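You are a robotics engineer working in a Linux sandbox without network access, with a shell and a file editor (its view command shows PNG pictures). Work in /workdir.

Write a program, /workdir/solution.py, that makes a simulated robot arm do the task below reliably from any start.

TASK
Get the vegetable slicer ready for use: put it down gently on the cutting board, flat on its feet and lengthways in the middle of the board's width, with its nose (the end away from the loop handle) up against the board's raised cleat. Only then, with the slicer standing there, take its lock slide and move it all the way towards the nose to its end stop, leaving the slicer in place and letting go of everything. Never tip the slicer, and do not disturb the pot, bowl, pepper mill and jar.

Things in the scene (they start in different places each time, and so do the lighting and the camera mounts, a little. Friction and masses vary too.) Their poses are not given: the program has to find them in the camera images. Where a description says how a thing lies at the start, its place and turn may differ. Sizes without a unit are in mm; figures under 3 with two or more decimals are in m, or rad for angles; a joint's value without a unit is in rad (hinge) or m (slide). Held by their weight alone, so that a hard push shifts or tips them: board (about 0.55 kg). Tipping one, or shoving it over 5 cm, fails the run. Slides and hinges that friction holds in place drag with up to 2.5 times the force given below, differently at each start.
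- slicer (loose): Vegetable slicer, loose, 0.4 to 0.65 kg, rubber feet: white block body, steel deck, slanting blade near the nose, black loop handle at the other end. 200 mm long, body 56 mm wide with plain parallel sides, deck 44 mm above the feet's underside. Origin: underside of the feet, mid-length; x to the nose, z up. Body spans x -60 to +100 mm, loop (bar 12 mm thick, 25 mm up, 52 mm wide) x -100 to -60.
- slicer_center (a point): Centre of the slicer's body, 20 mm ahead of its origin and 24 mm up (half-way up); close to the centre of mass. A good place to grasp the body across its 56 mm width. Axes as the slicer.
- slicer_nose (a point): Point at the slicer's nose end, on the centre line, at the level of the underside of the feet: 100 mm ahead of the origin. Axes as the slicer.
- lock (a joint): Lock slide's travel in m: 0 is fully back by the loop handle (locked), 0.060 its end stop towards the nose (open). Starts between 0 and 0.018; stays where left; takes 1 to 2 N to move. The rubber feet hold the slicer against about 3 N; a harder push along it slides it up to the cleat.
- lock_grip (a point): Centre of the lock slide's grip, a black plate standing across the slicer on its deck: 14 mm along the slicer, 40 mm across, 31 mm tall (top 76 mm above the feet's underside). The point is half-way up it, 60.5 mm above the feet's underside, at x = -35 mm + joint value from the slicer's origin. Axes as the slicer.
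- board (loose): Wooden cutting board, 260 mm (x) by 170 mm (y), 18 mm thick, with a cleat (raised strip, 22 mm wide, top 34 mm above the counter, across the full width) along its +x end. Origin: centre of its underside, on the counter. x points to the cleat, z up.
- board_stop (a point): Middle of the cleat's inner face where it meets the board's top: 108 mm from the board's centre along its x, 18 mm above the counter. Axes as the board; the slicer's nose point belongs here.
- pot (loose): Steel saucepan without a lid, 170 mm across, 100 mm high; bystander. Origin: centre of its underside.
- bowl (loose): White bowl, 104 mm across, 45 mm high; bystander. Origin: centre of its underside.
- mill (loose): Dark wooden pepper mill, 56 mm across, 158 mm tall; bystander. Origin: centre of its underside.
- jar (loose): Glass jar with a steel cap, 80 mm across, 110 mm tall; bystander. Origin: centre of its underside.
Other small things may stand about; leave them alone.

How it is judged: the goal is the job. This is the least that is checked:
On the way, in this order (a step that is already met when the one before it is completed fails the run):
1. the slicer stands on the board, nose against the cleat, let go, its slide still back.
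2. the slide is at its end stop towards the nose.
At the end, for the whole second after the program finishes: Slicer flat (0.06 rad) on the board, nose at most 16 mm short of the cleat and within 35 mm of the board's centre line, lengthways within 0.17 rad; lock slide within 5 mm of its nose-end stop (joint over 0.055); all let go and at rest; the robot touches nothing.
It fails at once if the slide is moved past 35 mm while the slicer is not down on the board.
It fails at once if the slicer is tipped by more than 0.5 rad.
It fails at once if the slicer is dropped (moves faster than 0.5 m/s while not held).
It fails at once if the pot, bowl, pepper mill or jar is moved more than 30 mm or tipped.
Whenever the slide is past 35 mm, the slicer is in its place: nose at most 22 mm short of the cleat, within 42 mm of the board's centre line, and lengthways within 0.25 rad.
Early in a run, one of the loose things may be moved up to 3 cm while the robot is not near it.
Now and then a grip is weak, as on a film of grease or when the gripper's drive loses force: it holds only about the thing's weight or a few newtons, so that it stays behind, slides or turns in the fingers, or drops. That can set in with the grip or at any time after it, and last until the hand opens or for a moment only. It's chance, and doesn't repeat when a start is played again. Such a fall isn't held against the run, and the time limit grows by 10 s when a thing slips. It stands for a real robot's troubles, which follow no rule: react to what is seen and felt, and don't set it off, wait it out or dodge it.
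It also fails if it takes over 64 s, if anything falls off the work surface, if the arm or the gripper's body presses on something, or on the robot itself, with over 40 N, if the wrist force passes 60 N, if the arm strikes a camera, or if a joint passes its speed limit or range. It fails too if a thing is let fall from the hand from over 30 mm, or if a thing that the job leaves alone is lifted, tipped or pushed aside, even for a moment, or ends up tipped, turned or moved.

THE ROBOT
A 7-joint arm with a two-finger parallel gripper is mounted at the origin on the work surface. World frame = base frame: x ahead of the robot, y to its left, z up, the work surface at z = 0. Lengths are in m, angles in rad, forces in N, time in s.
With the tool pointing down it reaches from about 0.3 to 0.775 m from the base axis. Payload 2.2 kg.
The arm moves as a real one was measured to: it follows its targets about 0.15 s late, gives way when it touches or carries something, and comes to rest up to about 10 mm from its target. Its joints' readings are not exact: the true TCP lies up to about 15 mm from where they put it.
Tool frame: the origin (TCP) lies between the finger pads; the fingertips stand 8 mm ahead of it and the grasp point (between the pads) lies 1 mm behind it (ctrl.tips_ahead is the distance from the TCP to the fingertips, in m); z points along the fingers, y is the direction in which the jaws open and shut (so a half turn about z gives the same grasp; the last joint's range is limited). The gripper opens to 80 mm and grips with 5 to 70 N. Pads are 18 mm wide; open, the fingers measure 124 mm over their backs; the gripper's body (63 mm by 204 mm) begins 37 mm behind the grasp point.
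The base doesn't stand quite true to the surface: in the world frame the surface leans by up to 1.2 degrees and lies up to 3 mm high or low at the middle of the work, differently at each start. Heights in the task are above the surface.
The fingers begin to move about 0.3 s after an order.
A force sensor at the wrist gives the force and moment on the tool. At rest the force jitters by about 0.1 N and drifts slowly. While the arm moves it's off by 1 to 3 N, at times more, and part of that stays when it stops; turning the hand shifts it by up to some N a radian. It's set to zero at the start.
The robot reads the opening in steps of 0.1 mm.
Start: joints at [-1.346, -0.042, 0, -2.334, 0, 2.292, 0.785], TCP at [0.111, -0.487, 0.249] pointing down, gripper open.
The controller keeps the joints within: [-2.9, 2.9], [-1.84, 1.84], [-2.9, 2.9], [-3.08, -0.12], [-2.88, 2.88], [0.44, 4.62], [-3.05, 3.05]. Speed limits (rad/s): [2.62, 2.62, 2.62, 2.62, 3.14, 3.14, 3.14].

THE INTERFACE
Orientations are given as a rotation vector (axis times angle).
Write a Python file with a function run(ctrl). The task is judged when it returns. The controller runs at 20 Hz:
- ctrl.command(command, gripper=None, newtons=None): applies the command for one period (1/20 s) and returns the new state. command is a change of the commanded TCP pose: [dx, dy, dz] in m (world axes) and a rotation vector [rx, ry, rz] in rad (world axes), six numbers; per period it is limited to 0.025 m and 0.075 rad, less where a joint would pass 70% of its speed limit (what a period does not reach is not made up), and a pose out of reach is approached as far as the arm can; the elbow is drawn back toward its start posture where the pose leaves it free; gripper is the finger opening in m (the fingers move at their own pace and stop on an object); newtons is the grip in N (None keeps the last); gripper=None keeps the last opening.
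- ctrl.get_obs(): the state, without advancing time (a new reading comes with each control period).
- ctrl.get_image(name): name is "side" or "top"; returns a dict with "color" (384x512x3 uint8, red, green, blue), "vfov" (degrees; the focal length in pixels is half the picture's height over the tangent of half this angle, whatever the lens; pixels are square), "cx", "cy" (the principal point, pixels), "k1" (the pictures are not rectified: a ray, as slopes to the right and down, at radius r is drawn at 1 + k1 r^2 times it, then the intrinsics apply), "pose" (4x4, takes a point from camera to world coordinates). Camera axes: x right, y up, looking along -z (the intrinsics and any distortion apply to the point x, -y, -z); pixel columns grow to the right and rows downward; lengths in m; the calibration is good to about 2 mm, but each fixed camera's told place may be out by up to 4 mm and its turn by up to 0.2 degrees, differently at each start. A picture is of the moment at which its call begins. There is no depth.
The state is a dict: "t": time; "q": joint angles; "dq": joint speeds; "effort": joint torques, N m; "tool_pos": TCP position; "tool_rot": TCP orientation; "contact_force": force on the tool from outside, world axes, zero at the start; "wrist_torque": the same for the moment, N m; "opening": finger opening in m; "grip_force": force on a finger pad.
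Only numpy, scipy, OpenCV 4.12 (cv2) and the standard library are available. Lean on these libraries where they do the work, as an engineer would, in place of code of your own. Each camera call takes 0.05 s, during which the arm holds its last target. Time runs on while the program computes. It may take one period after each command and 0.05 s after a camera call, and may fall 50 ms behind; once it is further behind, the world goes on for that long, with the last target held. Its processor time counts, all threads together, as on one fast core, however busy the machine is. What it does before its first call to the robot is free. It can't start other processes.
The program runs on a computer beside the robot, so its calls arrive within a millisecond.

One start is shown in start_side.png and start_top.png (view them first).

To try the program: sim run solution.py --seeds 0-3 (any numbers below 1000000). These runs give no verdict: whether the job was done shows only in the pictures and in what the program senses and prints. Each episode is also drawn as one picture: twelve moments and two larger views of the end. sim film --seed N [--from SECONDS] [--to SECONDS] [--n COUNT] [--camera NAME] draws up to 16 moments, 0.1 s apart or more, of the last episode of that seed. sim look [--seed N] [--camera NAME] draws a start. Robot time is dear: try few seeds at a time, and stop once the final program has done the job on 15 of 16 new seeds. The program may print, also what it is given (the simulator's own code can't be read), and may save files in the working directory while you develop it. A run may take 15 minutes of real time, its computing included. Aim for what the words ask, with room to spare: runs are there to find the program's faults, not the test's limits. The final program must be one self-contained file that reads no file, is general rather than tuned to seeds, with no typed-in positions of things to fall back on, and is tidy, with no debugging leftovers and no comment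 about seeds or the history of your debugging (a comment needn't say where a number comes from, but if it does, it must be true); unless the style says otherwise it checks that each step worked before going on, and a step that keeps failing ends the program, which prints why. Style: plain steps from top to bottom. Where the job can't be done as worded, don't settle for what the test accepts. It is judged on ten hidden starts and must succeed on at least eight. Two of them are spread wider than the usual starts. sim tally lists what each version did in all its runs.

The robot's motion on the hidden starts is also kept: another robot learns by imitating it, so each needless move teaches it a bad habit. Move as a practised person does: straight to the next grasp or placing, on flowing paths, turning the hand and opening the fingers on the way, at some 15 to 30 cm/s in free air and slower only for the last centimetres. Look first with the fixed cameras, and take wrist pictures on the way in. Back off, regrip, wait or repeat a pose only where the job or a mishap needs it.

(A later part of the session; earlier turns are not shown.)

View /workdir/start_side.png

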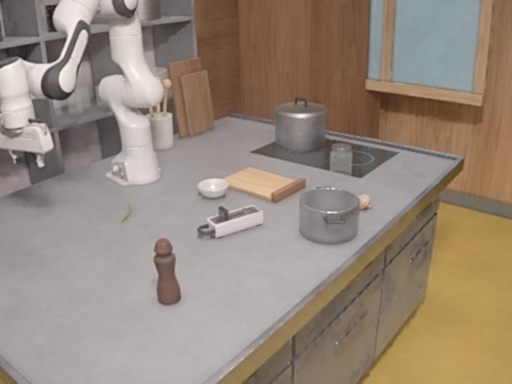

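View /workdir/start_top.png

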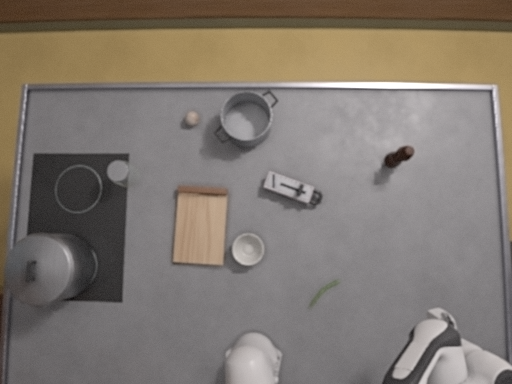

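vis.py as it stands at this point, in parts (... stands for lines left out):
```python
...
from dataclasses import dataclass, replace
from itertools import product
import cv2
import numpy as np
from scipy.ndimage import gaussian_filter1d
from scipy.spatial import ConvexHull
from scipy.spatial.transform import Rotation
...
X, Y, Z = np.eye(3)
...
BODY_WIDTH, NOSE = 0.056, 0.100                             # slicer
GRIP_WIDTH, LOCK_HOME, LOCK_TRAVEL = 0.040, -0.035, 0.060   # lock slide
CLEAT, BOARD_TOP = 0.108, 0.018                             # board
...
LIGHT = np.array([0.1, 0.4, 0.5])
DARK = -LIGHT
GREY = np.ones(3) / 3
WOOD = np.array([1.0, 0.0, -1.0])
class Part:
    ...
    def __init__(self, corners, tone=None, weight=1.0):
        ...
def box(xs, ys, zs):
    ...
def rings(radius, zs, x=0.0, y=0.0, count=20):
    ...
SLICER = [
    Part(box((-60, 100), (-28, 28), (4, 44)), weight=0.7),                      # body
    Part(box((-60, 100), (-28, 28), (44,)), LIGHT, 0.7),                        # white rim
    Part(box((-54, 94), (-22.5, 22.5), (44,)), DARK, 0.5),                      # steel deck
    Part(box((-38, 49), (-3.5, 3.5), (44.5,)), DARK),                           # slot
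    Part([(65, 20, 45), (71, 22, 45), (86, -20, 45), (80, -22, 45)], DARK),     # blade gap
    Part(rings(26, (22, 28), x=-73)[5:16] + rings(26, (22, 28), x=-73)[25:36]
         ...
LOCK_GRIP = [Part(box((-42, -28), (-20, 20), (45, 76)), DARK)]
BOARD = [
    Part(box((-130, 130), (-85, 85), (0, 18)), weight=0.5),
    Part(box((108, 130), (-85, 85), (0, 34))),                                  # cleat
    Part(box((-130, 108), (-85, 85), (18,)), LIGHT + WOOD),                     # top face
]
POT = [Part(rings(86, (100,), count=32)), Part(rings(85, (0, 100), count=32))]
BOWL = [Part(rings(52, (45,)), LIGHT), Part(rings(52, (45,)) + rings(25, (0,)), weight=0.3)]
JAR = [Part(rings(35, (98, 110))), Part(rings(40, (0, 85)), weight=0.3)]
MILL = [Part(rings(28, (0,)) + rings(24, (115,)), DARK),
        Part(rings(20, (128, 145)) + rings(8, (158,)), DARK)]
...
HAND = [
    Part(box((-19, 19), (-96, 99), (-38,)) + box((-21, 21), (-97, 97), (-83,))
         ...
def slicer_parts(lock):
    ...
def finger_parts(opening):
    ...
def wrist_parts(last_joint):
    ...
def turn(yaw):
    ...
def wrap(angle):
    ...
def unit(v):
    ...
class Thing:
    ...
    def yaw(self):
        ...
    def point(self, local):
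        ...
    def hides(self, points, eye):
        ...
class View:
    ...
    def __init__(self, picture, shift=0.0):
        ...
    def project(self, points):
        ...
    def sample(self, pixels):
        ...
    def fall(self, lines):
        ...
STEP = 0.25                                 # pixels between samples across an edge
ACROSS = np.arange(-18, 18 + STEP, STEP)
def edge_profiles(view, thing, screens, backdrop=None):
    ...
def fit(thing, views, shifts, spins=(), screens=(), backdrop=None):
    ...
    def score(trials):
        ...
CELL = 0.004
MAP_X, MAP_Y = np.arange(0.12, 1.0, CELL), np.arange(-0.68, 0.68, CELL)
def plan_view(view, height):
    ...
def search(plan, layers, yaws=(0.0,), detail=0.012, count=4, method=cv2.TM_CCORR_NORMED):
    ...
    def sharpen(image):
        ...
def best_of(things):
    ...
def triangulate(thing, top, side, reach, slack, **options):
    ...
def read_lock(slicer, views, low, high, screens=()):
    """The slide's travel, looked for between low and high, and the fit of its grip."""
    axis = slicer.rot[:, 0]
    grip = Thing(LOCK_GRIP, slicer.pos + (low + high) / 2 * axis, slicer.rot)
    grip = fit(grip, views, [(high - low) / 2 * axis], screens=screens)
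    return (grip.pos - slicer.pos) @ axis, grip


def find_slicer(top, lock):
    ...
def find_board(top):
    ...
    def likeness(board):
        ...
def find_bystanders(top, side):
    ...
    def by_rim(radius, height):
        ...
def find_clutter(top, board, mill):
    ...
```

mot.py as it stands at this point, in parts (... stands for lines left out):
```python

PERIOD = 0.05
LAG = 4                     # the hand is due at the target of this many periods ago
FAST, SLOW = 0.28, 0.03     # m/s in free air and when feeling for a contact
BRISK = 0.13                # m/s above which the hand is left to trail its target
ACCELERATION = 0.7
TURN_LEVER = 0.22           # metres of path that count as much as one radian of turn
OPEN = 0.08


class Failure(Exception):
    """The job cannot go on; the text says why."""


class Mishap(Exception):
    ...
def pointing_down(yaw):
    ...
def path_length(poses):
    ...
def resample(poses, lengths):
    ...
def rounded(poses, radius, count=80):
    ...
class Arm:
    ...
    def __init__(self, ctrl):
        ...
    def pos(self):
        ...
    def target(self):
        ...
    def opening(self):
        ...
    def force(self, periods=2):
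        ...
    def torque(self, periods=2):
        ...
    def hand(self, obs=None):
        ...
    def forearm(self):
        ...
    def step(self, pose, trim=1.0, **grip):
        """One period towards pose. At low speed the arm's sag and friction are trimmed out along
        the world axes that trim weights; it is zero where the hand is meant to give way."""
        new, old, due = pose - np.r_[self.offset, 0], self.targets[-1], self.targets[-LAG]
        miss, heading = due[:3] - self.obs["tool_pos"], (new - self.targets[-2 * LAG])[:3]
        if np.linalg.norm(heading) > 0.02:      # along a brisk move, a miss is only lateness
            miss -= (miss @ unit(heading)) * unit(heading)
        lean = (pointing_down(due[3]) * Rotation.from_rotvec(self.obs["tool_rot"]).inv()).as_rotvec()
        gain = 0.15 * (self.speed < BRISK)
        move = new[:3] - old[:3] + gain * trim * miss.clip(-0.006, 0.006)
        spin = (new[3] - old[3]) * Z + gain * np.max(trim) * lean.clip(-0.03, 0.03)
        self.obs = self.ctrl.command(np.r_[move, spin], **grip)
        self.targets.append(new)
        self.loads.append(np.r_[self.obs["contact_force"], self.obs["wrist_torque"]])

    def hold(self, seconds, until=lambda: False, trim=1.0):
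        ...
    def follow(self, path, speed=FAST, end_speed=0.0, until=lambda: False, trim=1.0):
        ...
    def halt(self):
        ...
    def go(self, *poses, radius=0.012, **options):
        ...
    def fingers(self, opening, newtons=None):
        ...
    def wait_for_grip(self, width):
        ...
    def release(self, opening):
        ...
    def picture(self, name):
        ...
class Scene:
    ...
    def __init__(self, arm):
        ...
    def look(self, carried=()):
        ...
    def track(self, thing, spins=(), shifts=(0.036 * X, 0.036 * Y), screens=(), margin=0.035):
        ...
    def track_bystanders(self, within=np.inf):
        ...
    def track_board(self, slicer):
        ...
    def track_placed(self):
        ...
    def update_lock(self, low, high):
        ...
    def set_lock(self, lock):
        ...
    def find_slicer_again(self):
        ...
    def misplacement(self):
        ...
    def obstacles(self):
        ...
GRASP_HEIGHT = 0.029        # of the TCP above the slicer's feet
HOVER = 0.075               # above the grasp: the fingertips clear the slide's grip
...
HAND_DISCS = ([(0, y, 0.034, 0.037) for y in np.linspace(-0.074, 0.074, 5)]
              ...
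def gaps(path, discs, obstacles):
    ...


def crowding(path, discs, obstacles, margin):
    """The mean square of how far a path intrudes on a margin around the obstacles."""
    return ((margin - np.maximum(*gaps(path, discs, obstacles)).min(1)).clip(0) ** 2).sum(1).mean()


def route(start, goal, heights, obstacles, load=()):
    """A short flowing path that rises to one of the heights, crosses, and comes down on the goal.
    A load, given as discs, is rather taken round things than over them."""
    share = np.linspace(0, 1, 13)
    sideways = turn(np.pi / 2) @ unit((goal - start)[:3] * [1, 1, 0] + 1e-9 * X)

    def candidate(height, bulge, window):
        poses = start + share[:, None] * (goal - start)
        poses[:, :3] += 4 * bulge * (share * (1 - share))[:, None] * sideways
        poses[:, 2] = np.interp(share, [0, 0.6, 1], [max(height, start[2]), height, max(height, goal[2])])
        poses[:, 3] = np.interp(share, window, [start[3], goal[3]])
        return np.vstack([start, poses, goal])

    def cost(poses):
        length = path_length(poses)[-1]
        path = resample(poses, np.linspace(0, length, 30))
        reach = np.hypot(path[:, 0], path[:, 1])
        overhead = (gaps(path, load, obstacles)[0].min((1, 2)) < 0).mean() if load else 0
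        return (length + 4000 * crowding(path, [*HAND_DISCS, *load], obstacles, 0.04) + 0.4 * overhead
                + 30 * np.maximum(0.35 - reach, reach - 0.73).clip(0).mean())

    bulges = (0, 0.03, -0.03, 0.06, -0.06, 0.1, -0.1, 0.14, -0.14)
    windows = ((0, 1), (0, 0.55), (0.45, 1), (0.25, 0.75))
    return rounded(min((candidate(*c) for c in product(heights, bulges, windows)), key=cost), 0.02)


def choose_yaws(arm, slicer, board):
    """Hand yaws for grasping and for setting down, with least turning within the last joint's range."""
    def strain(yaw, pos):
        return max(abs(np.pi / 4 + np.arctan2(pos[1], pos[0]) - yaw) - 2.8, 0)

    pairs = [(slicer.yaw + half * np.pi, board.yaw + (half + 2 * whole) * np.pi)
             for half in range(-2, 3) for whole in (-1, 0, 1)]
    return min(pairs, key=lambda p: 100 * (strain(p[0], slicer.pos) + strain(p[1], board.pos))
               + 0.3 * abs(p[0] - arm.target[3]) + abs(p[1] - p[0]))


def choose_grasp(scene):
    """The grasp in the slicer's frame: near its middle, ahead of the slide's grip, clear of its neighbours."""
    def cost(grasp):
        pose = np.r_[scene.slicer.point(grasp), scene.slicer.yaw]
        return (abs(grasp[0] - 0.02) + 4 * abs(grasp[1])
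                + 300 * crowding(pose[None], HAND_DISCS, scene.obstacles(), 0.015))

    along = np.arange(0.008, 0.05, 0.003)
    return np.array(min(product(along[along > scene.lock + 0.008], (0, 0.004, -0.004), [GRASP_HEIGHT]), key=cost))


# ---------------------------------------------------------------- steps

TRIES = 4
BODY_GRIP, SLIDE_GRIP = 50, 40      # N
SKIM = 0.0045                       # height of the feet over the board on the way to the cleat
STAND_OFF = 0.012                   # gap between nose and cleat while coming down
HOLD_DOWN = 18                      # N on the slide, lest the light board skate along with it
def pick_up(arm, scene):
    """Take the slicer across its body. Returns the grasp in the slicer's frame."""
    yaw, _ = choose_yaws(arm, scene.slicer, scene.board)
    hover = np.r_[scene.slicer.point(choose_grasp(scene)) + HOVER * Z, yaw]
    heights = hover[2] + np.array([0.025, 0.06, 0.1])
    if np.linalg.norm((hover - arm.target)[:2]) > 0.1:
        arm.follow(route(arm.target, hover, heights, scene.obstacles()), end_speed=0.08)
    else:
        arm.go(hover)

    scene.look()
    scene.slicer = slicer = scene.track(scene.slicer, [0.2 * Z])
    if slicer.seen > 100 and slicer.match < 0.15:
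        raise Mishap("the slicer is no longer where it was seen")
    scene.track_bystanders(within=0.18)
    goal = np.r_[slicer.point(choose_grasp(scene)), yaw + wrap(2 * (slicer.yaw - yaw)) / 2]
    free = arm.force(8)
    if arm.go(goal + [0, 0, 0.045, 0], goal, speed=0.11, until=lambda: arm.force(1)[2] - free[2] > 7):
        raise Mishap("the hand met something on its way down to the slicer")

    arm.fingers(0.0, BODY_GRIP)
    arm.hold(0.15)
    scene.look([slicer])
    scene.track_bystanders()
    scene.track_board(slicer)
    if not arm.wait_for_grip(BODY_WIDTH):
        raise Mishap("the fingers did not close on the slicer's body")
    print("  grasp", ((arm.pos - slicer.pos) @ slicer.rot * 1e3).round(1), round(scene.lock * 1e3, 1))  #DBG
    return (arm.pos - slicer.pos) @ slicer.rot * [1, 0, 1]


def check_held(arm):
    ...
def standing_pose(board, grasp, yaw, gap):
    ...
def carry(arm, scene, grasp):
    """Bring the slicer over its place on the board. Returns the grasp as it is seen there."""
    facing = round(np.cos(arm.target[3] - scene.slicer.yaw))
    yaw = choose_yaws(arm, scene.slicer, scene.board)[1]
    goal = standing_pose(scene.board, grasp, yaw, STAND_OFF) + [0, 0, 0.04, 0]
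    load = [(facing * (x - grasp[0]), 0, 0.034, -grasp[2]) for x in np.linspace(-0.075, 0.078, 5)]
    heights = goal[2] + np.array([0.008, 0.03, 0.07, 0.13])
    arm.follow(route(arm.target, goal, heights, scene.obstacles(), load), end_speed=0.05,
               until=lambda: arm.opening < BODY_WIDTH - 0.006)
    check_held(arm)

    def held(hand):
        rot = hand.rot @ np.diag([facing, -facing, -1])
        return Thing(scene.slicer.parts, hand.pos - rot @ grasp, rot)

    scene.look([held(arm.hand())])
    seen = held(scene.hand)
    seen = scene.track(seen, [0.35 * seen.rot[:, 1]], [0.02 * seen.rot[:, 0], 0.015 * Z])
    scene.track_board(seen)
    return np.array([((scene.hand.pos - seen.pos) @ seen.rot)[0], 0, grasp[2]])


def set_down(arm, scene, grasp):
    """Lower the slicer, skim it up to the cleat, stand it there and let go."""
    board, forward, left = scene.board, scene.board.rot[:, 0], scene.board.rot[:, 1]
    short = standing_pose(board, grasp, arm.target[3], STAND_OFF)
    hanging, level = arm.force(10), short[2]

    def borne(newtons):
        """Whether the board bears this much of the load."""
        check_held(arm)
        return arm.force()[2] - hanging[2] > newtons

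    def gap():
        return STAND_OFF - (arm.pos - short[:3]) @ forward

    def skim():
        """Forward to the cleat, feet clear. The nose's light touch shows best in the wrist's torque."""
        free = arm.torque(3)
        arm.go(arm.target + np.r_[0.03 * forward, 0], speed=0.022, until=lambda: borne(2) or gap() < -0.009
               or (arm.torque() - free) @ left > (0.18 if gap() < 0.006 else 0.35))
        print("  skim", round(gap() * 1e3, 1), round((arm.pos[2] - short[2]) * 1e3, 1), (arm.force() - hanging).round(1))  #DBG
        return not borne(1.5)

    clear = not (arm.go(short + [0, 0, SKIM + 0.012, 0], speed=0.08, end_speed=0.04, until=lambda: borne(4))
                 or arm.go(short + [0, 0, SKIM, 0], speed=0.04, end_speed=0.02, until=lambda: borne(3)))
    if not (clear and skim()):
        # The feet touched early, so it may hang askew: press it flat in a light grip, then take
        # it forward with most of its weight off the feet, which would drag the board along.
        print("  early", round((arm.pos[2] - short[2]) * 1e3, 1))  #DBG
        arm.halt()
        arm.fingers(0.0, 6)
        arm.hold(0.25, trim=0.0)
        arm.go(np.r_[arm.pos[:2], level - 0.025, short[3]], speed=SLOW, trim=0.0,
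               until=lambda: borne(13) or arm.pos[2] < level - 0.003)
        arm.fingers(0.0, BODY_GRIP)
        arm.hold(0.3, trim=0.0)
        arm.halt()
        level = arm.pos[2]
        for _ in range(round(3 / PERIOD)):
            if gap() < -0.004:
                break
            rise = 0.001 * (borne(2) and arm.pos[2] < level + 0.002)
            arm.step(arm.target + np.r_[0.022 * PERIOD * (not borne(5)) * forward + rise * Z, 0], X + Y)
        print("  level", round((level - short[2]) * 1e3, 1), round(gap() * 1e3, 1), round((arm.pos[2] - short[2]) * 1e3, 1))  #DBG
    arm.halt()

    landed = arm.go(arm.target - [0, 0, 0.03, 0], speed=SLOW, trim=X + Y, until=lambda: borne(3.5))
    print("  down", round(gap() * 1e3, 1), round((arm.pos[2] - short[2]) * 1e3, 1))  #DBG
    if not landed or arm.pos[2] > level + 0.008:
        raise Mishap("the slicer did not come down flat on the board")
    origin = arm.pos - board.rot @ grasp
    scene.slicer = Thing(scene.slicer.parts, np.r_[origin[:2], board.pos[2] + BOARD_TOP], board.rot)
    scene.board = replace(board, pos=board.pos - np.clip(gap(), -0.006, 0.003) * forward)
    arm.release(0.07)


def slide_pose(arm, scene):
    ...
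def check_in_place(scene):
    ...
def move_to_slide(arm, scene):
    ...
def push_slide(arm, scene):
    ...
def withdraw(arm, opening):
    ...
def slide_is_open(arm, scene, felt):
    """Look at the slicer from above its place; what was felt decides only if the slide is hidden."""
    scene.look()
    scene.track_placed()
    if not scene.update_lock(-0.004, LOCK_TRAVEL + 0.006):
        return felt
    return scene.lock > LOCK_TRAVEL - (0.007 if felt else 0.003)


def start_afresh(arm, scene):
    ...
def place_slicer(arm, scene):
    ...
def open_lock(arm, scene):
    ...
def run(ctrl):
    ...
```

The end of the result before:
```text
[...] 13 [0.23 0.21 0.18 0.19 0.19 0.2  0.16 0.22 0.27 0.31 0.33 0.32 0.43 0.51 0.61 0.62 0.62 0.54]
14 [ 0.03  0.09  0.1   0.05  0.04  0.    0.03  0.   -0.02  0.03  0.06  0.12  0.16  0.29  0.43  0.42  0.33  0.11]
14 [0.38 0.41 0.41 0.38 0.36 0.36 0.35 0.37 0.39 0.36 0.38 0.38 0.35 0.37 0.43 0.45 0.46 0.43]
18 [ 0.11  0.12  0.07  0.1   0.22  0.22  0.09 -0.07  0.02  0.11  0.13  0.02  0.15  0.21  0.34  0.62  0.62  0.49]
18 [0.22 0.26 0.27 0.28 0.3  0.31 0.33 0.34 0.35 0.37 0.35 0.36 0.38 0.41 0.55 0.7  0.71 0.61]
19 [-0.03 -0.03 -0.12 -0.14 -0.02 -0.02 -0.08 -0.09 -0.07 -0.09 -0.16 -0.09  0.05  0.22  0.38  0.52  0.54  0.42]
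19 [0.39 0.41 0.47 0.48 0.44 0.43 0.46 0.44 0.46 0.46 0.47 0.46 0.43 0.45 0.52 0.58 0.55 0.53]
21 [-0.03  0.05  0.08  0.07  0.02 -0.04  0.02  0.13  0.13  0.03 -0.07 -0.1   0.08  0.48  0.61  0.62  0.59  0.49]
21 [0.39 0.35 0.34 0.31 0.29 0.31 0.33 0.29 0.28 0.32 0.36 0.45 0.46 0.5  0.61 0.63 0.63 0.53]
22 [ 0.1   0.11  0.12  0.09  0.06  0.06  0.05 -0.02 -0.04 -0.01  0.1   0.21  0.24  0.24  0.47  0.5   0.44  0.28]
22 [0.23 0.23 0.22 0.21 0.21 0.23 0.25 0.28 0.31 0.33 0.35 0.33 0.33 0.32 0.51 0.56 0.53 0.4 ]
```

```bash
cd /workdir; python3 - <<'E'
s=open('vis.py').read()
s=s.replace("[(high - low) / 2 * axis], screens=screens)","[(high - low) / 2 * axis, 0.003 * Z], screens=screens)")
open('vis.py','w').write(s)
m=open('mot.py').read()
m=m.replace("lean.clip(-0.03, 0.03)","lean.clip(-MAX_LEAN, MAX_LEAN)").replace("OPEN = 0.08\n","MAX_LEAN = np.array([0.03, 0.03, 0.08])     # rad of error that the trim acts on at a time\nOPEN = 0.08\n")
a=m.index("def choose_yaws");b=m.index("def choose_grasp")
m=m[:a]+'''def placing_yaw(grasp_yaw, slicer, board):
    """The hand's yaw that lines the grasped slicer up with the board, and the cost of turning to it."""
    turns = wrap(board.yaw - slicer.yaw) + np.array([0, 2 * np.pi, -2 * np.pi])
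    costs = np.abs(turns) + 100 * wrist_strain(*board.pos[:2], grasp_yaw + turns)
    return grasp_yaw + turns[costs.argmin()], costs.min()


def grasping_yaw(now, slicer, board):
    """Of the half turns that give the same grasp, the one that makes for the least turning in all."""
    return min(slicer.yaw + np.pi * np.arange(-2, 3),
               key=lambda yaw: 0.3 * abs(yaw - now) + 100 * wrist_strain(*slicer.pos[:2], yaw)
               + placing_yaw(yaw, slicer, board)[1])


'''+m[b:]
m=m.replace("def route(",'''def wrist_strain(x, y, yaw):
    """How far the last joint would go beyond a comfortable range with the hand in this pose."""
    return np.maximum(np.abs(np.pi / 4 + np.arctan2(y, x) - yaw) - 2.8, 0)


def route(''')
m=m.replace("reach - 0.73).clip(0).mean())","reach - 0.73).clip(0).mean()\n                + 20 * wrist_strain(*path[:, [0, 1, 3]].T).mean())")
m=m.replace("    yaw, _ = choose_yaws(arm, scene.slicer, scene.board)","    yaw = grasping_yaw(arm.target[3], scene.slicer, scene.board)")
m=m.replace("    yaw = choose_yaws(arm, scene.slicer, scene.board)[1]","    yaw, _ = placing_yaw(arm.target[3], scene.slicer, scene.board)")
m=m.replace('''    along = np.arange(0.008, 0.05, 0.003)
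    return np.array(min(product(along[along > scene.lock + 0.008], (0,''','''    along = np.arange(scene.lock + 0.008, 0.043, 0.002)
    return np.array(min(product(along, (0,''')
m=m.replace("STAND_OFF) + [0, 0, 0.04, 0]","STAND_OFF) + [0, 0, 0.035, 0]").replace("[0.008, 0.03, 0.07, 0.13]","[0.005, 0.025, 0.07, 0.14]").replace("load), end_speed=0.05,","load), speed=0.24, end_speed=0.05,")
m=m.replace('''    return ((margin - np.maximum(*gaps(path, discs, obstacles)).min(1)).clip(0) ** 2).sum(1).mean()''','''    beside, above = gaps(path, discs, obstacles)
    return ((margin - np.maximum(beside, 1.3 * above).min(1)).clip(0) ** 2).sum(1).mean()''').replace("a margin around the obstacles.","a margin around the obstacles (less above them).")
m=m.replace("gap() < -0.009\n","gap() < -0.012\n").replace("0.03 * forward, 0], speed","0.035 * forward, 0], speed").replace("if gap() < -0.004:","if gap() < -0.005:").replace("np.clip(gap(), -0.006, 0.003)","min(gap(), 0.003)")
m=m.replace('''borne(13) or arm.pos[2] < level - 0.003)
        arm.fingers(0.0, BODY_GRIP)
        arm.hold(0.3, trim=0.0)
        arm.halt()
        level = arm.pos[2]
''','''borne(10) or arm.pos[2] < level - 0.003)
        level = arm.pos[2]
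        arm.fingers(0.0, BODY_GRIP)
        arm.halt()
        arm.hold(0.15, trim=0.0)
''')
m=m.replace('''    if not scene.update_lock(-0.004, LOCK_TRAVEL + 0.006):''','''    if not scene.update_lock(0.035 if felt else -0.004, LOCK_TRAVEL + 0.006):''').replace("(0.007 if felt else 0.003)","(0.008 if felt else 0.003)")
open('mot.py','w').write(m)
E
cat vis.py mot.py > v2.py; grep -v '#DBG' v2.py > solution.py; sed -n '/^# -* arm/,$p' solution.py; awk 'length>118' solution.py; python3 -m pyflakes solution.py
```

```text
# ---------------------------------------------------------------- arm

PERIOD = 0.05
LAG = 4                     # the hand is due at the target of this many periods ago
FAST, SLOW = 0.28, 0.03     # m/s in free air and when feeling for a contact
BRISK = 0.13                # m/s above which the hand is left to trail its target
ACCELERATION = 0.7
TURN_LEVER = 0.22           # metres of path that count as much as one radian of turn
MAX_LEAN = np.array([0.03, 0.03, 0.08])     # rad of error that the trim acts on at a time
OPEN = 0.08


class Failure(Exception):
    """The job cannot go on; the text says why."""


class Mishap(Exception):
    """A step went wrong and is worth another try; the text says how."""


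def pointing_down(yaw):
    return Rotation.from_euler("xz", [np.pi, yaw])


def path_length(poses):
    return np.r_[0, np.cumsum(np.linalg.norm(np.diff(poses, axis=0) * [1, 1, 1, TURN_LEVER], axis=1))]


def resample(poses, lengths):
    known = path_length(poses)
    return np.stack([np.interp(lengths, known, column) for column in np.transpose(poses)], 1)


def rounded(poses, radius, count=80):
    """The polyline through poses (x, y, z, yaw) with its corners rounded off."""
    total = path_length(poses)[-1]
    even = np.pad(resample(poses, np.linspace(0, total, count)), ((count, count), (0, 0)),
                  "reflect", reflect_type="odd")
    return gaussian_filter1d(even, count * min(radius / max(total, 1e-6), 0.2), axis=0)[count:-count]


class Arm:
    """Moves the downward-pointing hand through poses (x, y, z, yaw) in the cameras' frame."""

    def __init__(self, ctrl):
        self.ctrl, self.obs = ctrl, ctrl.get_obs()
        self.offset = np.zeros(3)       # where the cameras see the TCP, less where the joints put it
        self.speed = 0.0
        self.targets = [np.r_[self.obs["tool_pos"], self.hand().yaw]] * 2 * LAG
        self.loads = []

    @property
    def pos(self):
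        return self.obs["tool_pos"] + self.offset

    @property
    def target(self):
        return self.targets[-1] + np.r_[self.offset, 0]

    @property
    def opening(self):
        return self.obs["opening"]

    def force(self, periods=2):
        return np.mean(self.loads[-periods:], 0)[:3]

    def torque(self, periods=2):
        return np.mean(self.loads[-periods:], 0)[3:]

    def hand(self, obs=None):
        obs = obs or self.obs
        parts = wrist_parts(obs["q"][6]) + HAND + finger_parts(obs["opening"])
        return Thing(parts, obs["tool_pos"] + self.offset, Rotation.from_rotvec(obs["tool_rot"]).as_matrix())

    def forearm(self):
        """Rough solids around the wrist and forearm, for telling what they hide."""
        q = self.obs["q"]
        out = turn(q[0]) @ X
        elbow = 0.333 * Z + 0.326 * (np.sin(q[1] + 0.255) * out + np.cos(q[1] + 0.255) * Z)
        wrist = self.pos + 0.21 * Z - 0.088 * out
        ball = np.vstack([np.eye(3), -np.eye(3), np.array(box(*[(-0.6, 0.6)] * 3))])
        solids = [np.vstack([elbow + 0.09 * ball, wrist + 0.1 * ball]),
                  np.vstack([wrist + 0.085 * ball, self.pos + [0, 0, 0.25] + 0.06 * ball,
                             self.pos + [0, 0, 0.15] + 0.055 * ball])]
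        return Thing([Part(1000 * solid) for solid in solids], np.zeros(3), np.eye(3))

    def step(self, pose, trim=1.0, **grip):
        """One period towards pose. At low speed the arm's sag and friction are trimmed out along
        the world axes that trim weights; it is zero where the hand is meant to give way."""
        new, old, due = pose - np.r_[self.offset, 0], self.targets[-1], self.targets[-LAG]
        miss, heading = due[:3] - self.obs["tool_pos"], (new - self.targets[-2 * LAG])[:3]
        if np.linalg.norm(heading) > 0.02:      # along a brisk move, a miss is only lateness
            miss -= (miss @ unit(heading)) * unit(heading)
        lean = (pointing_down(due[3]) * Rotation.from_rotvec(self.obs["tool_rot"]).inv()).as_rotvec()
        gain = 0.15 * (self.speed < BRISK)
        move = new[:3] - old[:3] + gain * trim * miss.clip(-0.006, 0.006)
        spin = (new[3] - old[3]) * Z + gain * np.max(trim) * lean.clip(-MAX_LEAN, MAX_LEAN)
        self.obs = self.ctrl.command(np.r_[move, spin], **grip)
        self.targets.append(new)
        self.loads.append(np.r_[self.obs["contact_force"], self.obs["wrist_torque"]])

    def hold(self, seconds, until=lambda: False, trim=1.0):
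        for _ in range(round(seconds / PERIOD)):
            if until():
                break
            self.step(self.target, trim)
        self.speed = 0.0
        return until()

    def follow(self, path, speed=FAST, end_speed=0.0, until=lambda: False, trim=1.0):
        """Run along a path, easing in and out. Returns True if stopped early by until."""
        total, done = path_length(path)[-1], 0.0
        while done < total:
            braking = np.sqrt(end_speed ** 2 + ACCELERATION * (total - done))
            self.speed = min(max(speed, self.speed - 2 * ACCELERATION * PERIOD),
                             self.speed + ACCELERATION * PERIOD, braking)
            done += self.speed * PERIOD
            self.step(resample(path, [done])[0], trim)
            if until():
                return True
        return False

    def halt(self):
        """Draw the target back to where the hand is."""
        self.speed = 0.0
        self.step(np.r_[self.pos, self.target[3]], 0.0)

    def go(self, *poses, radius=0.012, **options):
        return self.follow(rounded([self.target, *poses], radius), **options)

    def fingers(self, opening, newtons=None):
        self.step(self.target, 0.0, gripper=opening, newtons=newtons)

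    def wait_for_grip(self, width):
        """Wait for the closing fingers to stop, and tell whether they hold something this wide."""
        self.hold(1.5, lambda: self.opening < width - 0.006
                  or (self.opening < width + 0.002 and self.obs["grip_force"] > 15), trim=0.0)
        return abs(self.opening - width) < 0.004

    def release(self, opening):
        clear, self.speed = min(self.opening + 0.008, opening - 0.002), 0.0
        self.fingers(opening)
        if not self.hold(1.5, lambda: self.opening > clear, trim=0.0):
            raise Failure("the fingers do not open")

    def picture(self, name):
        obs, picture = self.ctrl.get_obs(), self.ctrl.get_image(name)
        self.obs = self.ctrl.get_obs()
        self.targets.append(self.targets[-1])
        return picture, obs


# ---------------------------------------------------------------- scene

class Scene:
    """What is known of the things on the counter, kept up to date from the two cameras."""

    def __init__(self, arm):
        self.arm = arm
        top, side = View(arm.picture("top")[0]), arm.picture("side")[0]
        slicer, board = find_slicer(top, 0.009), find_board(top)
        if min(slicer.match, board.match) < 0.28:
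            raise Failure("cannot find the slicer and the board in the top picture")
        slicer.parts = slicer_parts(read_lock(slicer, [top], 0, 0.018)[0])
        slicer, self.side_shift = triangulate(slicer, top, View(side), 0.018, 0.016)
        side = self.backdrop = View(side, self.side_shift)
        self.bystanders = find_bystanders(top, side)
        self.board, _ = triangulate(board, top, side, 0.018, 0.004, screens=self.bystanders)
        self.clutter = find_clutter(top, self.board, self.bystanders[-1])
        self.lock, _ = read_lock(slicer, [top, side], 0, 0.018, self.bystanders)
        self.slicer = fit(replace(slicer, parts=slicer_parts(self.lock)), [top],
                          [0.003 * X, 0.003 * Y], [0.03 * Z])

    def look(self, carried=()):
        """Take both pictures and measure in them where the hand really is."""
        arm = self.arm
        (top, at_top), (side, at_side) = arm.picture("top"), arm.picture("side")
        top, side = self.views = View(top), View(side, self.side_shift)
        hand = arm.hand(at_top)
        cap = fit(replace(hand, parts=hand.parts[:1]), [top], [0.025 * X, 0.025 * Y])
        if cap.match > 0.45:
            arm.offset = cap.pos - at_top["tool_pos"]
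        ray, slack = unit(top.eye - cap.point(-0.28 * Z)), 0.005 if cap.match > 0.45 else 0.018
        hand = fit(arm.hand(at_side), [side], [0.02 * ray, slack * side.axes[:, 0]],
                   screens=[*self.bystanders, *carried], backdrop=self.backdrop)
        if hand.match > 0.25:
            arm.offset = hand.pos - at_side["tool_pos"]
        self.hand = arm.hand(at_side)
        self.screens = [self.hand, arm.forearm(), *self.bystanders]

    def track(self, thing, spins=(), shifts=(0.036 * X, 0.036 * Y), screens=(), margin=0.035):
        """The thing as in the last look: it keeps its pose unless another fits clearly better."""
        screens = [other for other in [*self.screens, *screens] if other.parts is not thing.parts]
        stayed = fit(thing, self.views, [0.001 * unit(s) for s in shifts], screens=screens)
        moved = fit(thing, self.views, shifts, spins, screens)
        if moved.seen > 40 and moved.match > max(stayed.match + margin, 0.2):
            return fit(moved, self.views, [0.12 * s for s in shifts], [0.25 * s for s in spins], screens)
        return replace(thing, match=stayed.match, seen=stayed.seen)

    def track_bystanders(self, within=np.inf):
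        self.bystanders = [self.track(thing) if np.linalg.norm((thing.pos - self.slicer.pos)[:2]) < within else thing
                           for thing in self.bystanders]

    def track_board(self, slicer):
        self.board = self.track(self.board, [0.15 * Z], screens=[slicer], margin=0.06)

    def track_placed(self):
        """Slicer and board once they are together, when a push can shift them only lengthways."""
        shifts = [0.02 * self.board.rot[:, 0], 0.003 * Z]
        self.slicer = self.track(self.slicer, shifts=shifts)
        self.board = self.track(self.board, shifts=shifts, screens=[self.slicer])

    def update_lock(self, low, high):
        """Read the slide's travel from the last look; returns False if its grip cannot be made out."""
        lock, grip = read_lock(self.slicer, self.views, low, high, self.screens)
        if grip.seen < 20 or grip.match < 0.22:
            return False
        self.set_lock(lock)
        return True

    def set_lock(self, lock):
        self.lock = float(np.clip(lock, 0, LOCK_TRAVEL))
        self.slicer = replace(self.slicer, parts=slicer_parts(self.lock))

    def find_slicer_again(self):
        self.look()
        top, side = self.views
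        slicer = find_slicer(top, self.lock)
        if slicer.match < 0.25:
            raise Failure("cannot find the slicer standing upright any more")
        slicer = replace(slicer, parts=self.slicer.parts, pos=slicer.pos + 0.009 * unit(top.eye - slicer.pos))
        slicer, _ = triangulate(slicer, top, side, 0.024, 0.004, screens=self.screens)
        self.slicer = fit(slicer, [top], [0.003 * X, 0.003 * Y], [0.03 * Z])
        self.update_lock(0, 0.034)
        self.track_board(self.slicer)

    def misplacement(self):
        """How far the nose is short of the cleat and off the centre line, and how far it is turned."""
        nose = (self.slicer.point(NOSE * X) - self.board.pos) @ self.board.rot
        return CLEAT - nose[0], abs(nose[1]), abs(wrap(self.slicer.yaw - self.board.yaw))

    def obstacles(self):
        """Upright cylinders (x, y, radius, height) to keep clear of; the pot's includes its handles."""
        sizes = [(0.12, 0.1), (0.052, 0.045), (0.04, 0.11), (0.028, 0.158)]
        return np.array([(*thing.pos[:2], *size) for thing, size in zip(self.bystanders, sizes)] + self.clutter)


# ---------------------------------------------------------------- planning

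GRASP_HEIGHT = 0.029        # of the TCP above the slicer's feet
HOVER = 0.075               # above the grasp: the fingertips clear the slide's grip
# Discs (along, across, radius, underside) around the TCP that cover the hand and the held slicer.
HAND_DISCS = ([(0, y, 0.034, 0.037) for y in np.linspace(-0.074, 0.074, 5)]
              + [(0, y, 0.012, -0.008) for y in (-0.048, 0.048)])


def gaps(path, discs, obstacles):
    """Sideways and upward gaps, indexed by pose, disc and obstacle."""
    along, across, radius, underside = np.transpose(discs)
    centres = (path[:, 0] + 1j * path[:, 1])[:, None] + np.exp(1j * path[:, 3:]) * (along + 1j * across)
    beside = np.abs(centres[..., None] - obstacles[:, 0] - 1j * obstacles[:, 1]) - radius[:, None] - obstacles[:, 2]
    return beside, (path[:, 2:3] + underside)[..., None] - obstacles[:, 3]


def crowding(path, discs, obstacles, margin):
    """The mean square of how far a path intrudes on a margin around the obstacles (less above them)."""
    beside, above = gaps(path, discs, obstacles)
    return ((margin - np.maximum(beside, 1.3 * above).min(1)).clip(0) ** 2).sum(1).mean()


def wrist_strain(x, y, yaw):
    """How far the last joint would go beyond a comfortable range with the hand in this pose."""
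    return np.maximum(np.abs(np.pi / 4 + np.arctan2(y, x) - yaw) - 2.8, 0)


def route(start, goal, heights, obstacles, load=()):
    """A short flowing path that rises to one of the heights, crosses, and comes down on the goal.
    A load, given as discs, is rather taken round things than over them."""
    share = np.linspace(0, 1, 13)
    sideways = turn(np.pi / 2) @ unit((goal - start)[:3] * [1, 1, 0] + 1e-9 * X)

    def candidate(height, bulge, window):
        poses = start + share[:, None] * (goal - start)
        poses[:, :3] += 4 * bulge * (share * (1 - share))[:, None] * sideways
        poses[:, 2] = np.interp(share, [0, 0.6, 1], [max(height, start[2]), height, max(height, goal[2])])
        poses[:, 3] = np.interp(share, window, [start[3], goal[3]])
        return np.vstack([start, poses, goal])

    def cost(poses):
        length = path_length(poses)[-1]
        path = resample(poses, np.linspace(0, length, 30))
        reach = np.hypot(path[:, 0], path[:, 1])
        overhead = (gaps(path, load, obstacles)[0].min((1, 2)) < 0).mean() if load else 0
        return (length + 4000 * crowding(path, [*HAND_DISCS, *load], obstacles, 0.04) + 0.4 * overhead
                + 30 * np.maximum(0.35 - reach, reach - 0.73).clip(0).mean()
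                + 20 * wrist_strain(*path[:, [0, 1, 3]].T).mean())

    bulges = (0, 0.03, -0.03, 0.06, -0.06, 0.1, -0.1, 0.14, -0.14)
    windows = ((0, 1), (0, 0.55), (0.45, 1), (0.25, 0.75))
    return rounded(min((candidate(*c) for c in product(heights, bulges, windows)), key=cost), 0.02)


def placing_yaw(grasp_yaw, slicer, board):
    """The hand's yaw that lines the grasped slicer up with the board, and the cost of turning to it."""
    turns = wrap(board.yaw - slicer.yaw) + np.array([0, 2 * np.pi, -2 * np.pi])
    costs = np.abs(turns) + 100 * wrist_strain(*board.pos[:2], grasp_yaw + turns)
    return grasp_yaw + turns[costs.argmin()], costs.min()


def grasping_yaw(now, slicer, board):
    """Of the half turns that give the same grasp, the one that makes for the least turning in all."""
    return min(slicer.yaw + np.pi * np.arange(-2, 3),
               key=lambda yaw: 0.3 * abs(yaw - now) + 100 * wrist_strain(*slicer.pos[:2], yaw)
               + placing_yaw(yaw, slicer, board)[1])


def choose_grasp(scene):
    """The grasp in the slicer's frame: near its middle, ahead of the slide's grip, clear of its neighbours."""
    def cost(grasp):
        pose = np.r_[scene.slicer.point(grasp), scene.slicer.yaw]
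        return (abs(grasp[0] - 0.02) + 4 * abs(grasp[1])
                + 300 * crowding(pose[None], HAND_DISCS, scene.obstacles(), 0.015))

    along = np.arange(scene.lock + 0.008, 0.043, 0.002)
    return np.array(min(product(along, (0, 0.004, -0.004), [GRASP_HEIGHT]), key=cost))


# ---------------------------------------------------------------- steps

TRIES = 4
BODY_GRIP, SLIDE_GRIP = 50, 40      # N
SKIM = 0.0045                       # height of the feet over the board on the way to the cleat
STAND_OFF = 0.012                   # gap between nose and cleat while coming down
HOLD_DOWN = 18                      # N on the slide, lest the light board skate along with it


def pick_up(arm, scene):
    """Take the slicer across its body. Returns the grasp in the slicer's frame."""
    yaw = grasping_yaw(arm.target[3], scene.slicer, scene.board)
    hover = np.r_[scene.slicer.point(choose_grasp(scene)) + HOVER * Z, yaw]
    heights = hover[2] + np.array([0.025, 0.06, 0.1])
    if np.linalg.norm((hover - arm.target)[:2]) > 0.1:
        arm.follow(route(arm.target, hover, heights, scene.obstacles()), end_speed=0.08)
    else:
        arm.go(hover)

    scene.look()
    scene.slicer = slicer = scene.track(scene.slicer, [0.2 * Z])
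    if slicer.seen > 100 and slicer.match < 0.15:
        raise Mishap("the slicer is no longer where it was seen")
    scene.track_bystanders(within=0.18)
    goal = np.r_[slicer.point(choose_grasp(scene)), yaw + wrap(2 * (slicer.yaw - yaw)) / 2]
    free = arm.force(8)
    if arm.go(goal + [0, 0, 0.045, 0], goal, speed=0.11, until=lambda: arm.force(1)[2] - free[2] > 7):
        raise Mishap("the hand met something on its way down to the slicer")

    arm.fingers(0.0, BODY_GRIP)
    arm.hold(0.15)
    scene.look([slicer])
    scene.track_bystanders()
    scene.track_board(slicer)
    if not arm.wait_for_grip(BODY_WIDTH):
        raise Mishap("the fingers did not close on the slicer's body")
    return (arm.pos - slicer.pos) @ slicer.rot * [1, 0, 1]


def check_held(arm):
    if arm.opening < BODY_WIDTH - 0.006:
        raise Mishap("the slicer slipped out of the fingers")


def standing_pose(board, grasp, yaw, gap):
    """The hand's pose when the held slicer stands on the board with its nose this far from the cleat."""
    return np.r_[board.point(grasp + [CLEAT - NOSE - gap, 0, BOARD_TOP]), yaw + wrap(2 * (board.yaw - yaw)) / 2]


def carry(arm, scene, grasp):
    """Bring the slicer over its place on the board. Returns the grasp as it is seen there."""
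    facing = round(np.cos(arm.target[3] - scene.slicer.yaw))
    yaw, _ = placing_yaw(arm.target[3], scene.slicer, scene.board)
    goal = standing_pose(scene.board, grasp, yaw, STAND_OFF) + [0, 0, 0.035, 0]
    load = [(facing * (x - grasp[0]), 0, 0.034, -grasp[2]) for x in np.linspace(-0.075, 0.078, 5)]
    heights = goal[2] + np.array([0.005, 0.025, 0.07, 0.14])
    arm.follow(route(arm.target, goal, heights, scene.obstacles(), load), speed=0.24, end_speed=0.05,
               until=lambda: arm.opening < BODY_WIDTH - 0.006)
    check_held(arm)

    def held(hand):
        rot = hand.rot @ np.diag([facing, -facing, -1])
        return Thing(scene.slicer.parts, hand.pos - rot @ grasp, rot)

    scene.look([held(arm.hand())])
    seen = held(scene.hand)
    seen = scene.track(seen, [0.35 * seen.rot[:, 1]], [0.02 * seen.rot[:, 0], 0.015 * Z])
    scene.track_board(seen)
    return np.array([((scene.hand.pos - seen.pos) @ seen.rot)[0], 0, grasp[2]])


def set_down(arm, scene, grasp):
    """Lower the slicer, skim it up to the cleat, stand it there and let go."""
    board, forward, left = scene.board, scene.board.rot[:, 0], scene.board.rot[:, 1]
    short = standing_pose(board, grasp, arm.target[3], STAND_OFF)
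    hanging, level = arm.force(10), short[2]

    def borne(newtons):
        """Whether the board bears this much of the load."""
        check_held(arm)
        return arm.force()[2] - hanging[2] > newtons

    def gap():
        return STAND_OFF - (arm.pos - short[:3]) @ forward

    def skim():
        """Forward to the cleat, feet clear. The nose's light touch shows best in the wrist's torque."""
        free = arm.torque(3)
        arm.go(arm.target + np.r_[0.035 * forward, 0], speed=0.022, until=lambda: borne(2) or gap() < -0.012
               or (arm.torque() - free) @ left > (0.18 if gap() < 0.006 else 0.35))
        return not borne(1.5)

    clear = not (arm.go(short + [0, 0, SKIM + 0.012, 0], speed=0.08, end_speed=0.04, until=lambda: borne(4))
                 or arm.go(short + [0, 0, SKIM, 0], speed=0.04, end_speed=0.02, until=lambda: borne(3)))
    if not (clear and skim()):
        # The feet touched early, so it may hang askew: press it flat in a light grip, then take
        # it forward with most of its weight off the feet, which would drag the board along.
        arm.halt()
        arm.fingers(0.0, 6)
        arm.hold(0.25, trim=0.0)
        arm.go(np.r_[arm.pos[:2], level - 0.025, short[3]], speed=SLOW, trim=0.0,
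               until=lambda: borne(10) or arm.pos[2] < level - 0.003)
        level = arm.pos[2]
        arm.fingers(0.0, BODY_GRIP)
        arm.halt()
        arm.hold(0.15, trim=0.0)
        for _ in range(round(3 / PERIOD)):
            if gap() < -0.005:
                break
            rise = 0.001 * (borne(2) and arm.pos[2] < level + 0.002)
            arm.step(arm.target + np.r_[0.022 * PERIOD * (not borne(5)) * forward + rise * Z, 0], X + Y)
    arm.halt()

    landed = arm.go(arm.target - [0, 0, 0.03, 0], speed=SLOW, trim=X + Y, until=lambda: borne(3.5))
    if not landed or arm.pos[2] > level + 0.008:
        raise Mishap("the slicer did not come down flat on the board")
    origin = arm.pos - board.rot @ grasp
    scene.slicer = Thing(scene.slicer.parts, np.r_[origin[:2], board.pos[2] + BOARD_TOP], board.rot)
    scene.board = replace(board, pos=board.pos - min(gap(), 0.003) * forward)
    arm.release(0.07)


def slide_pose(arm, scene):
    return np.r_[scene.slicer.point([LOCK_HOME + scene.lock, 0, 0.063]), arm.target[3]]


def check_in_place(scene):
    if scene.slicer.seen > 100 and scene.slicer.match < 0.15:
        raise Mishap("the slicer is not seen standing on the board")
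    gap, off_centre, turned = scene.misplacement()
    if abs(gap) > 0.009 or off_centre > 0.018 or turned > 0.09:
        raise Mishap(f"the slicer is out of place: {1000 * gap:.0f} mm short of the cleat, "
                     f"{1000 * off_centre:.0f} mm off the centre line, turned {turned:.2f} rad")


def move_to_slide(arm, scene):
    """Go from the body to the slide's grip, and check on the way that the slicer stands right."""
    arm.go(arm.target + [0, 0, 0.024, 0], slide_pose(arm, scene), speed=0.16, radius=0.008)
    before = arm.offset
    scene.look([scene.slicer])
    scene.slicer.pos = scene.slicer.pos + (arm.offset - before) * [1, 1, 0]
    scene.track_placed()
    check_in_place(scene)


def push_slide(arm, scene):
    """Grip the slide and move it to its stop, holding it down. Returns True if the stop was felt."""
    goal, forward = slide_pose(arm, scene), scene.slicer.rot[:, 0]
    if np.linalg.norm(goal - arm.target) > 0.004:
        arm.go(goal + [0, 0, min(max(arm.target[2] - goal[2], 0), 0.035), 0], goal, speed=0.11)
    arm.fingers(0.0, SLIDE_GRIP)
    arm.hold(0.3)
    free = arm.force(4)
    if not arm.wait_for_grip(GRIP_WIDTH):
        return False

    start, remaining = arm.pos, LOCK_TRAVEL - scene.lock
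    pose, drags = arm.target, []
    for _ in range(round(5 / PERIOD)):
        travel, load = (arm.pos - start) @ forward, arm.force() - free
        drag, near_stop = -load @ forward, travel > remaining - 0.007
        if travel > 0.003 and not near_stop:
            drags.append(drag)
        slipped = arm.opening < GRIP_WIDTH - 0.005 or start[2] - arm.pos[2] > 0.006
        felt = near_stop and not slipped and drag > (np.median(drags) + 2.2 if drags else 6)
        if felt or slipped or drag > 15 or travel > remaining + 0.009:
            break
        press = np.clip(0.00017 * (HOLD_DOWN - load[2]), -0.001, 0.003)
        speed = 0.0 if load[2] < HOLD_DOWN / 3 else 0.055 if travel < remaining - 0.016 else 0.022
        pose = pose + np.r_[speed * PERIOD * forward - press * Z, 0]
        arm.step(pose, 0.0)
    arm.halt()
    lost = 0.016 * (arm.opening < GRIP_WIDTH - 0.005)       # what the pads slide before they are off the grip
    scene.set_lock(LOCK_TRAVEL if felt else scene.lock + max(travel - lost, 0))
    return felt


def withdraw(arm, opening):
    arm.release(opening)
    arm.go(arm.target + [0, 0, 0.085, 0])


def slide_is_open(arm, scene, felt):
    """Look at the slicer from above its place; what was felt decides only if the slide is hidden."""
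    scene.look()
    scene.track_placed()
    if not scene.update_lock(0.035 if felt else -0.004, LOCK_TRAVEL + 0.006):
        return felt
    return scene.lock > LOCK_TRAVEL - (0.008 if felt else 0.003)


def start_afresh(arm, scene):
    """Let go, swing the arm out of the top camera's way, and find the slicer again."""
    if arm.speed < BRISK:
        arm.halt()
    arm.release(OPEN)
    x, y, z, yaw = arm.target
    swing = -0.7 * np.sign(y or 1)
    aside = 0.47 * turn(swing) @ unit(np.array([x, y, 0]))
    arm.go([x, y, max(z, 0.16), yaw], [*aside[:2], 0.22, yaw + swing], radius=0.025)
    scene.find_slicer_again()


def place_slicer(arm, scene):
    for _ in range(TRIES):
        try:
            grasp = pick_up(arm, scene)
            grasp = carry(arm, scene, grasp)
            set_down(arm, scene, grasp)
            move_to_slide(arm, scene)
            return
        except Mishap as mishap:
            print(f"Trying again: {mishap}.")
            start_afresh(arm, scene)
    raise Failure(f"the slicer is not in its place after {TRIES} tries")


def open_lock(arm, scene):
    for _ in range(TRIES):
        felt = push_slide(arm, scene)
        withdraw(arm, 0.062)
        done = slide_is_open(arm, scene, felt)
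        check_in_place(scene)
        if done:
            return
        print("Trying again: the slide is not at its end stop.")
    raise Failure(f"the slide is not at its end stop after {TRIES} tries")


def run(ctrl):
    arm = Arm(ctrl)
    try:
        scene = Scene(arm)
        place_slicer(arm, scene)
        open_lock(arm, scene)
        print("Done: the slicer stands against the cleat with its lock open.")
    except (Failure, Mishap) as why:
        print(f"Stopped: {why}.")
```

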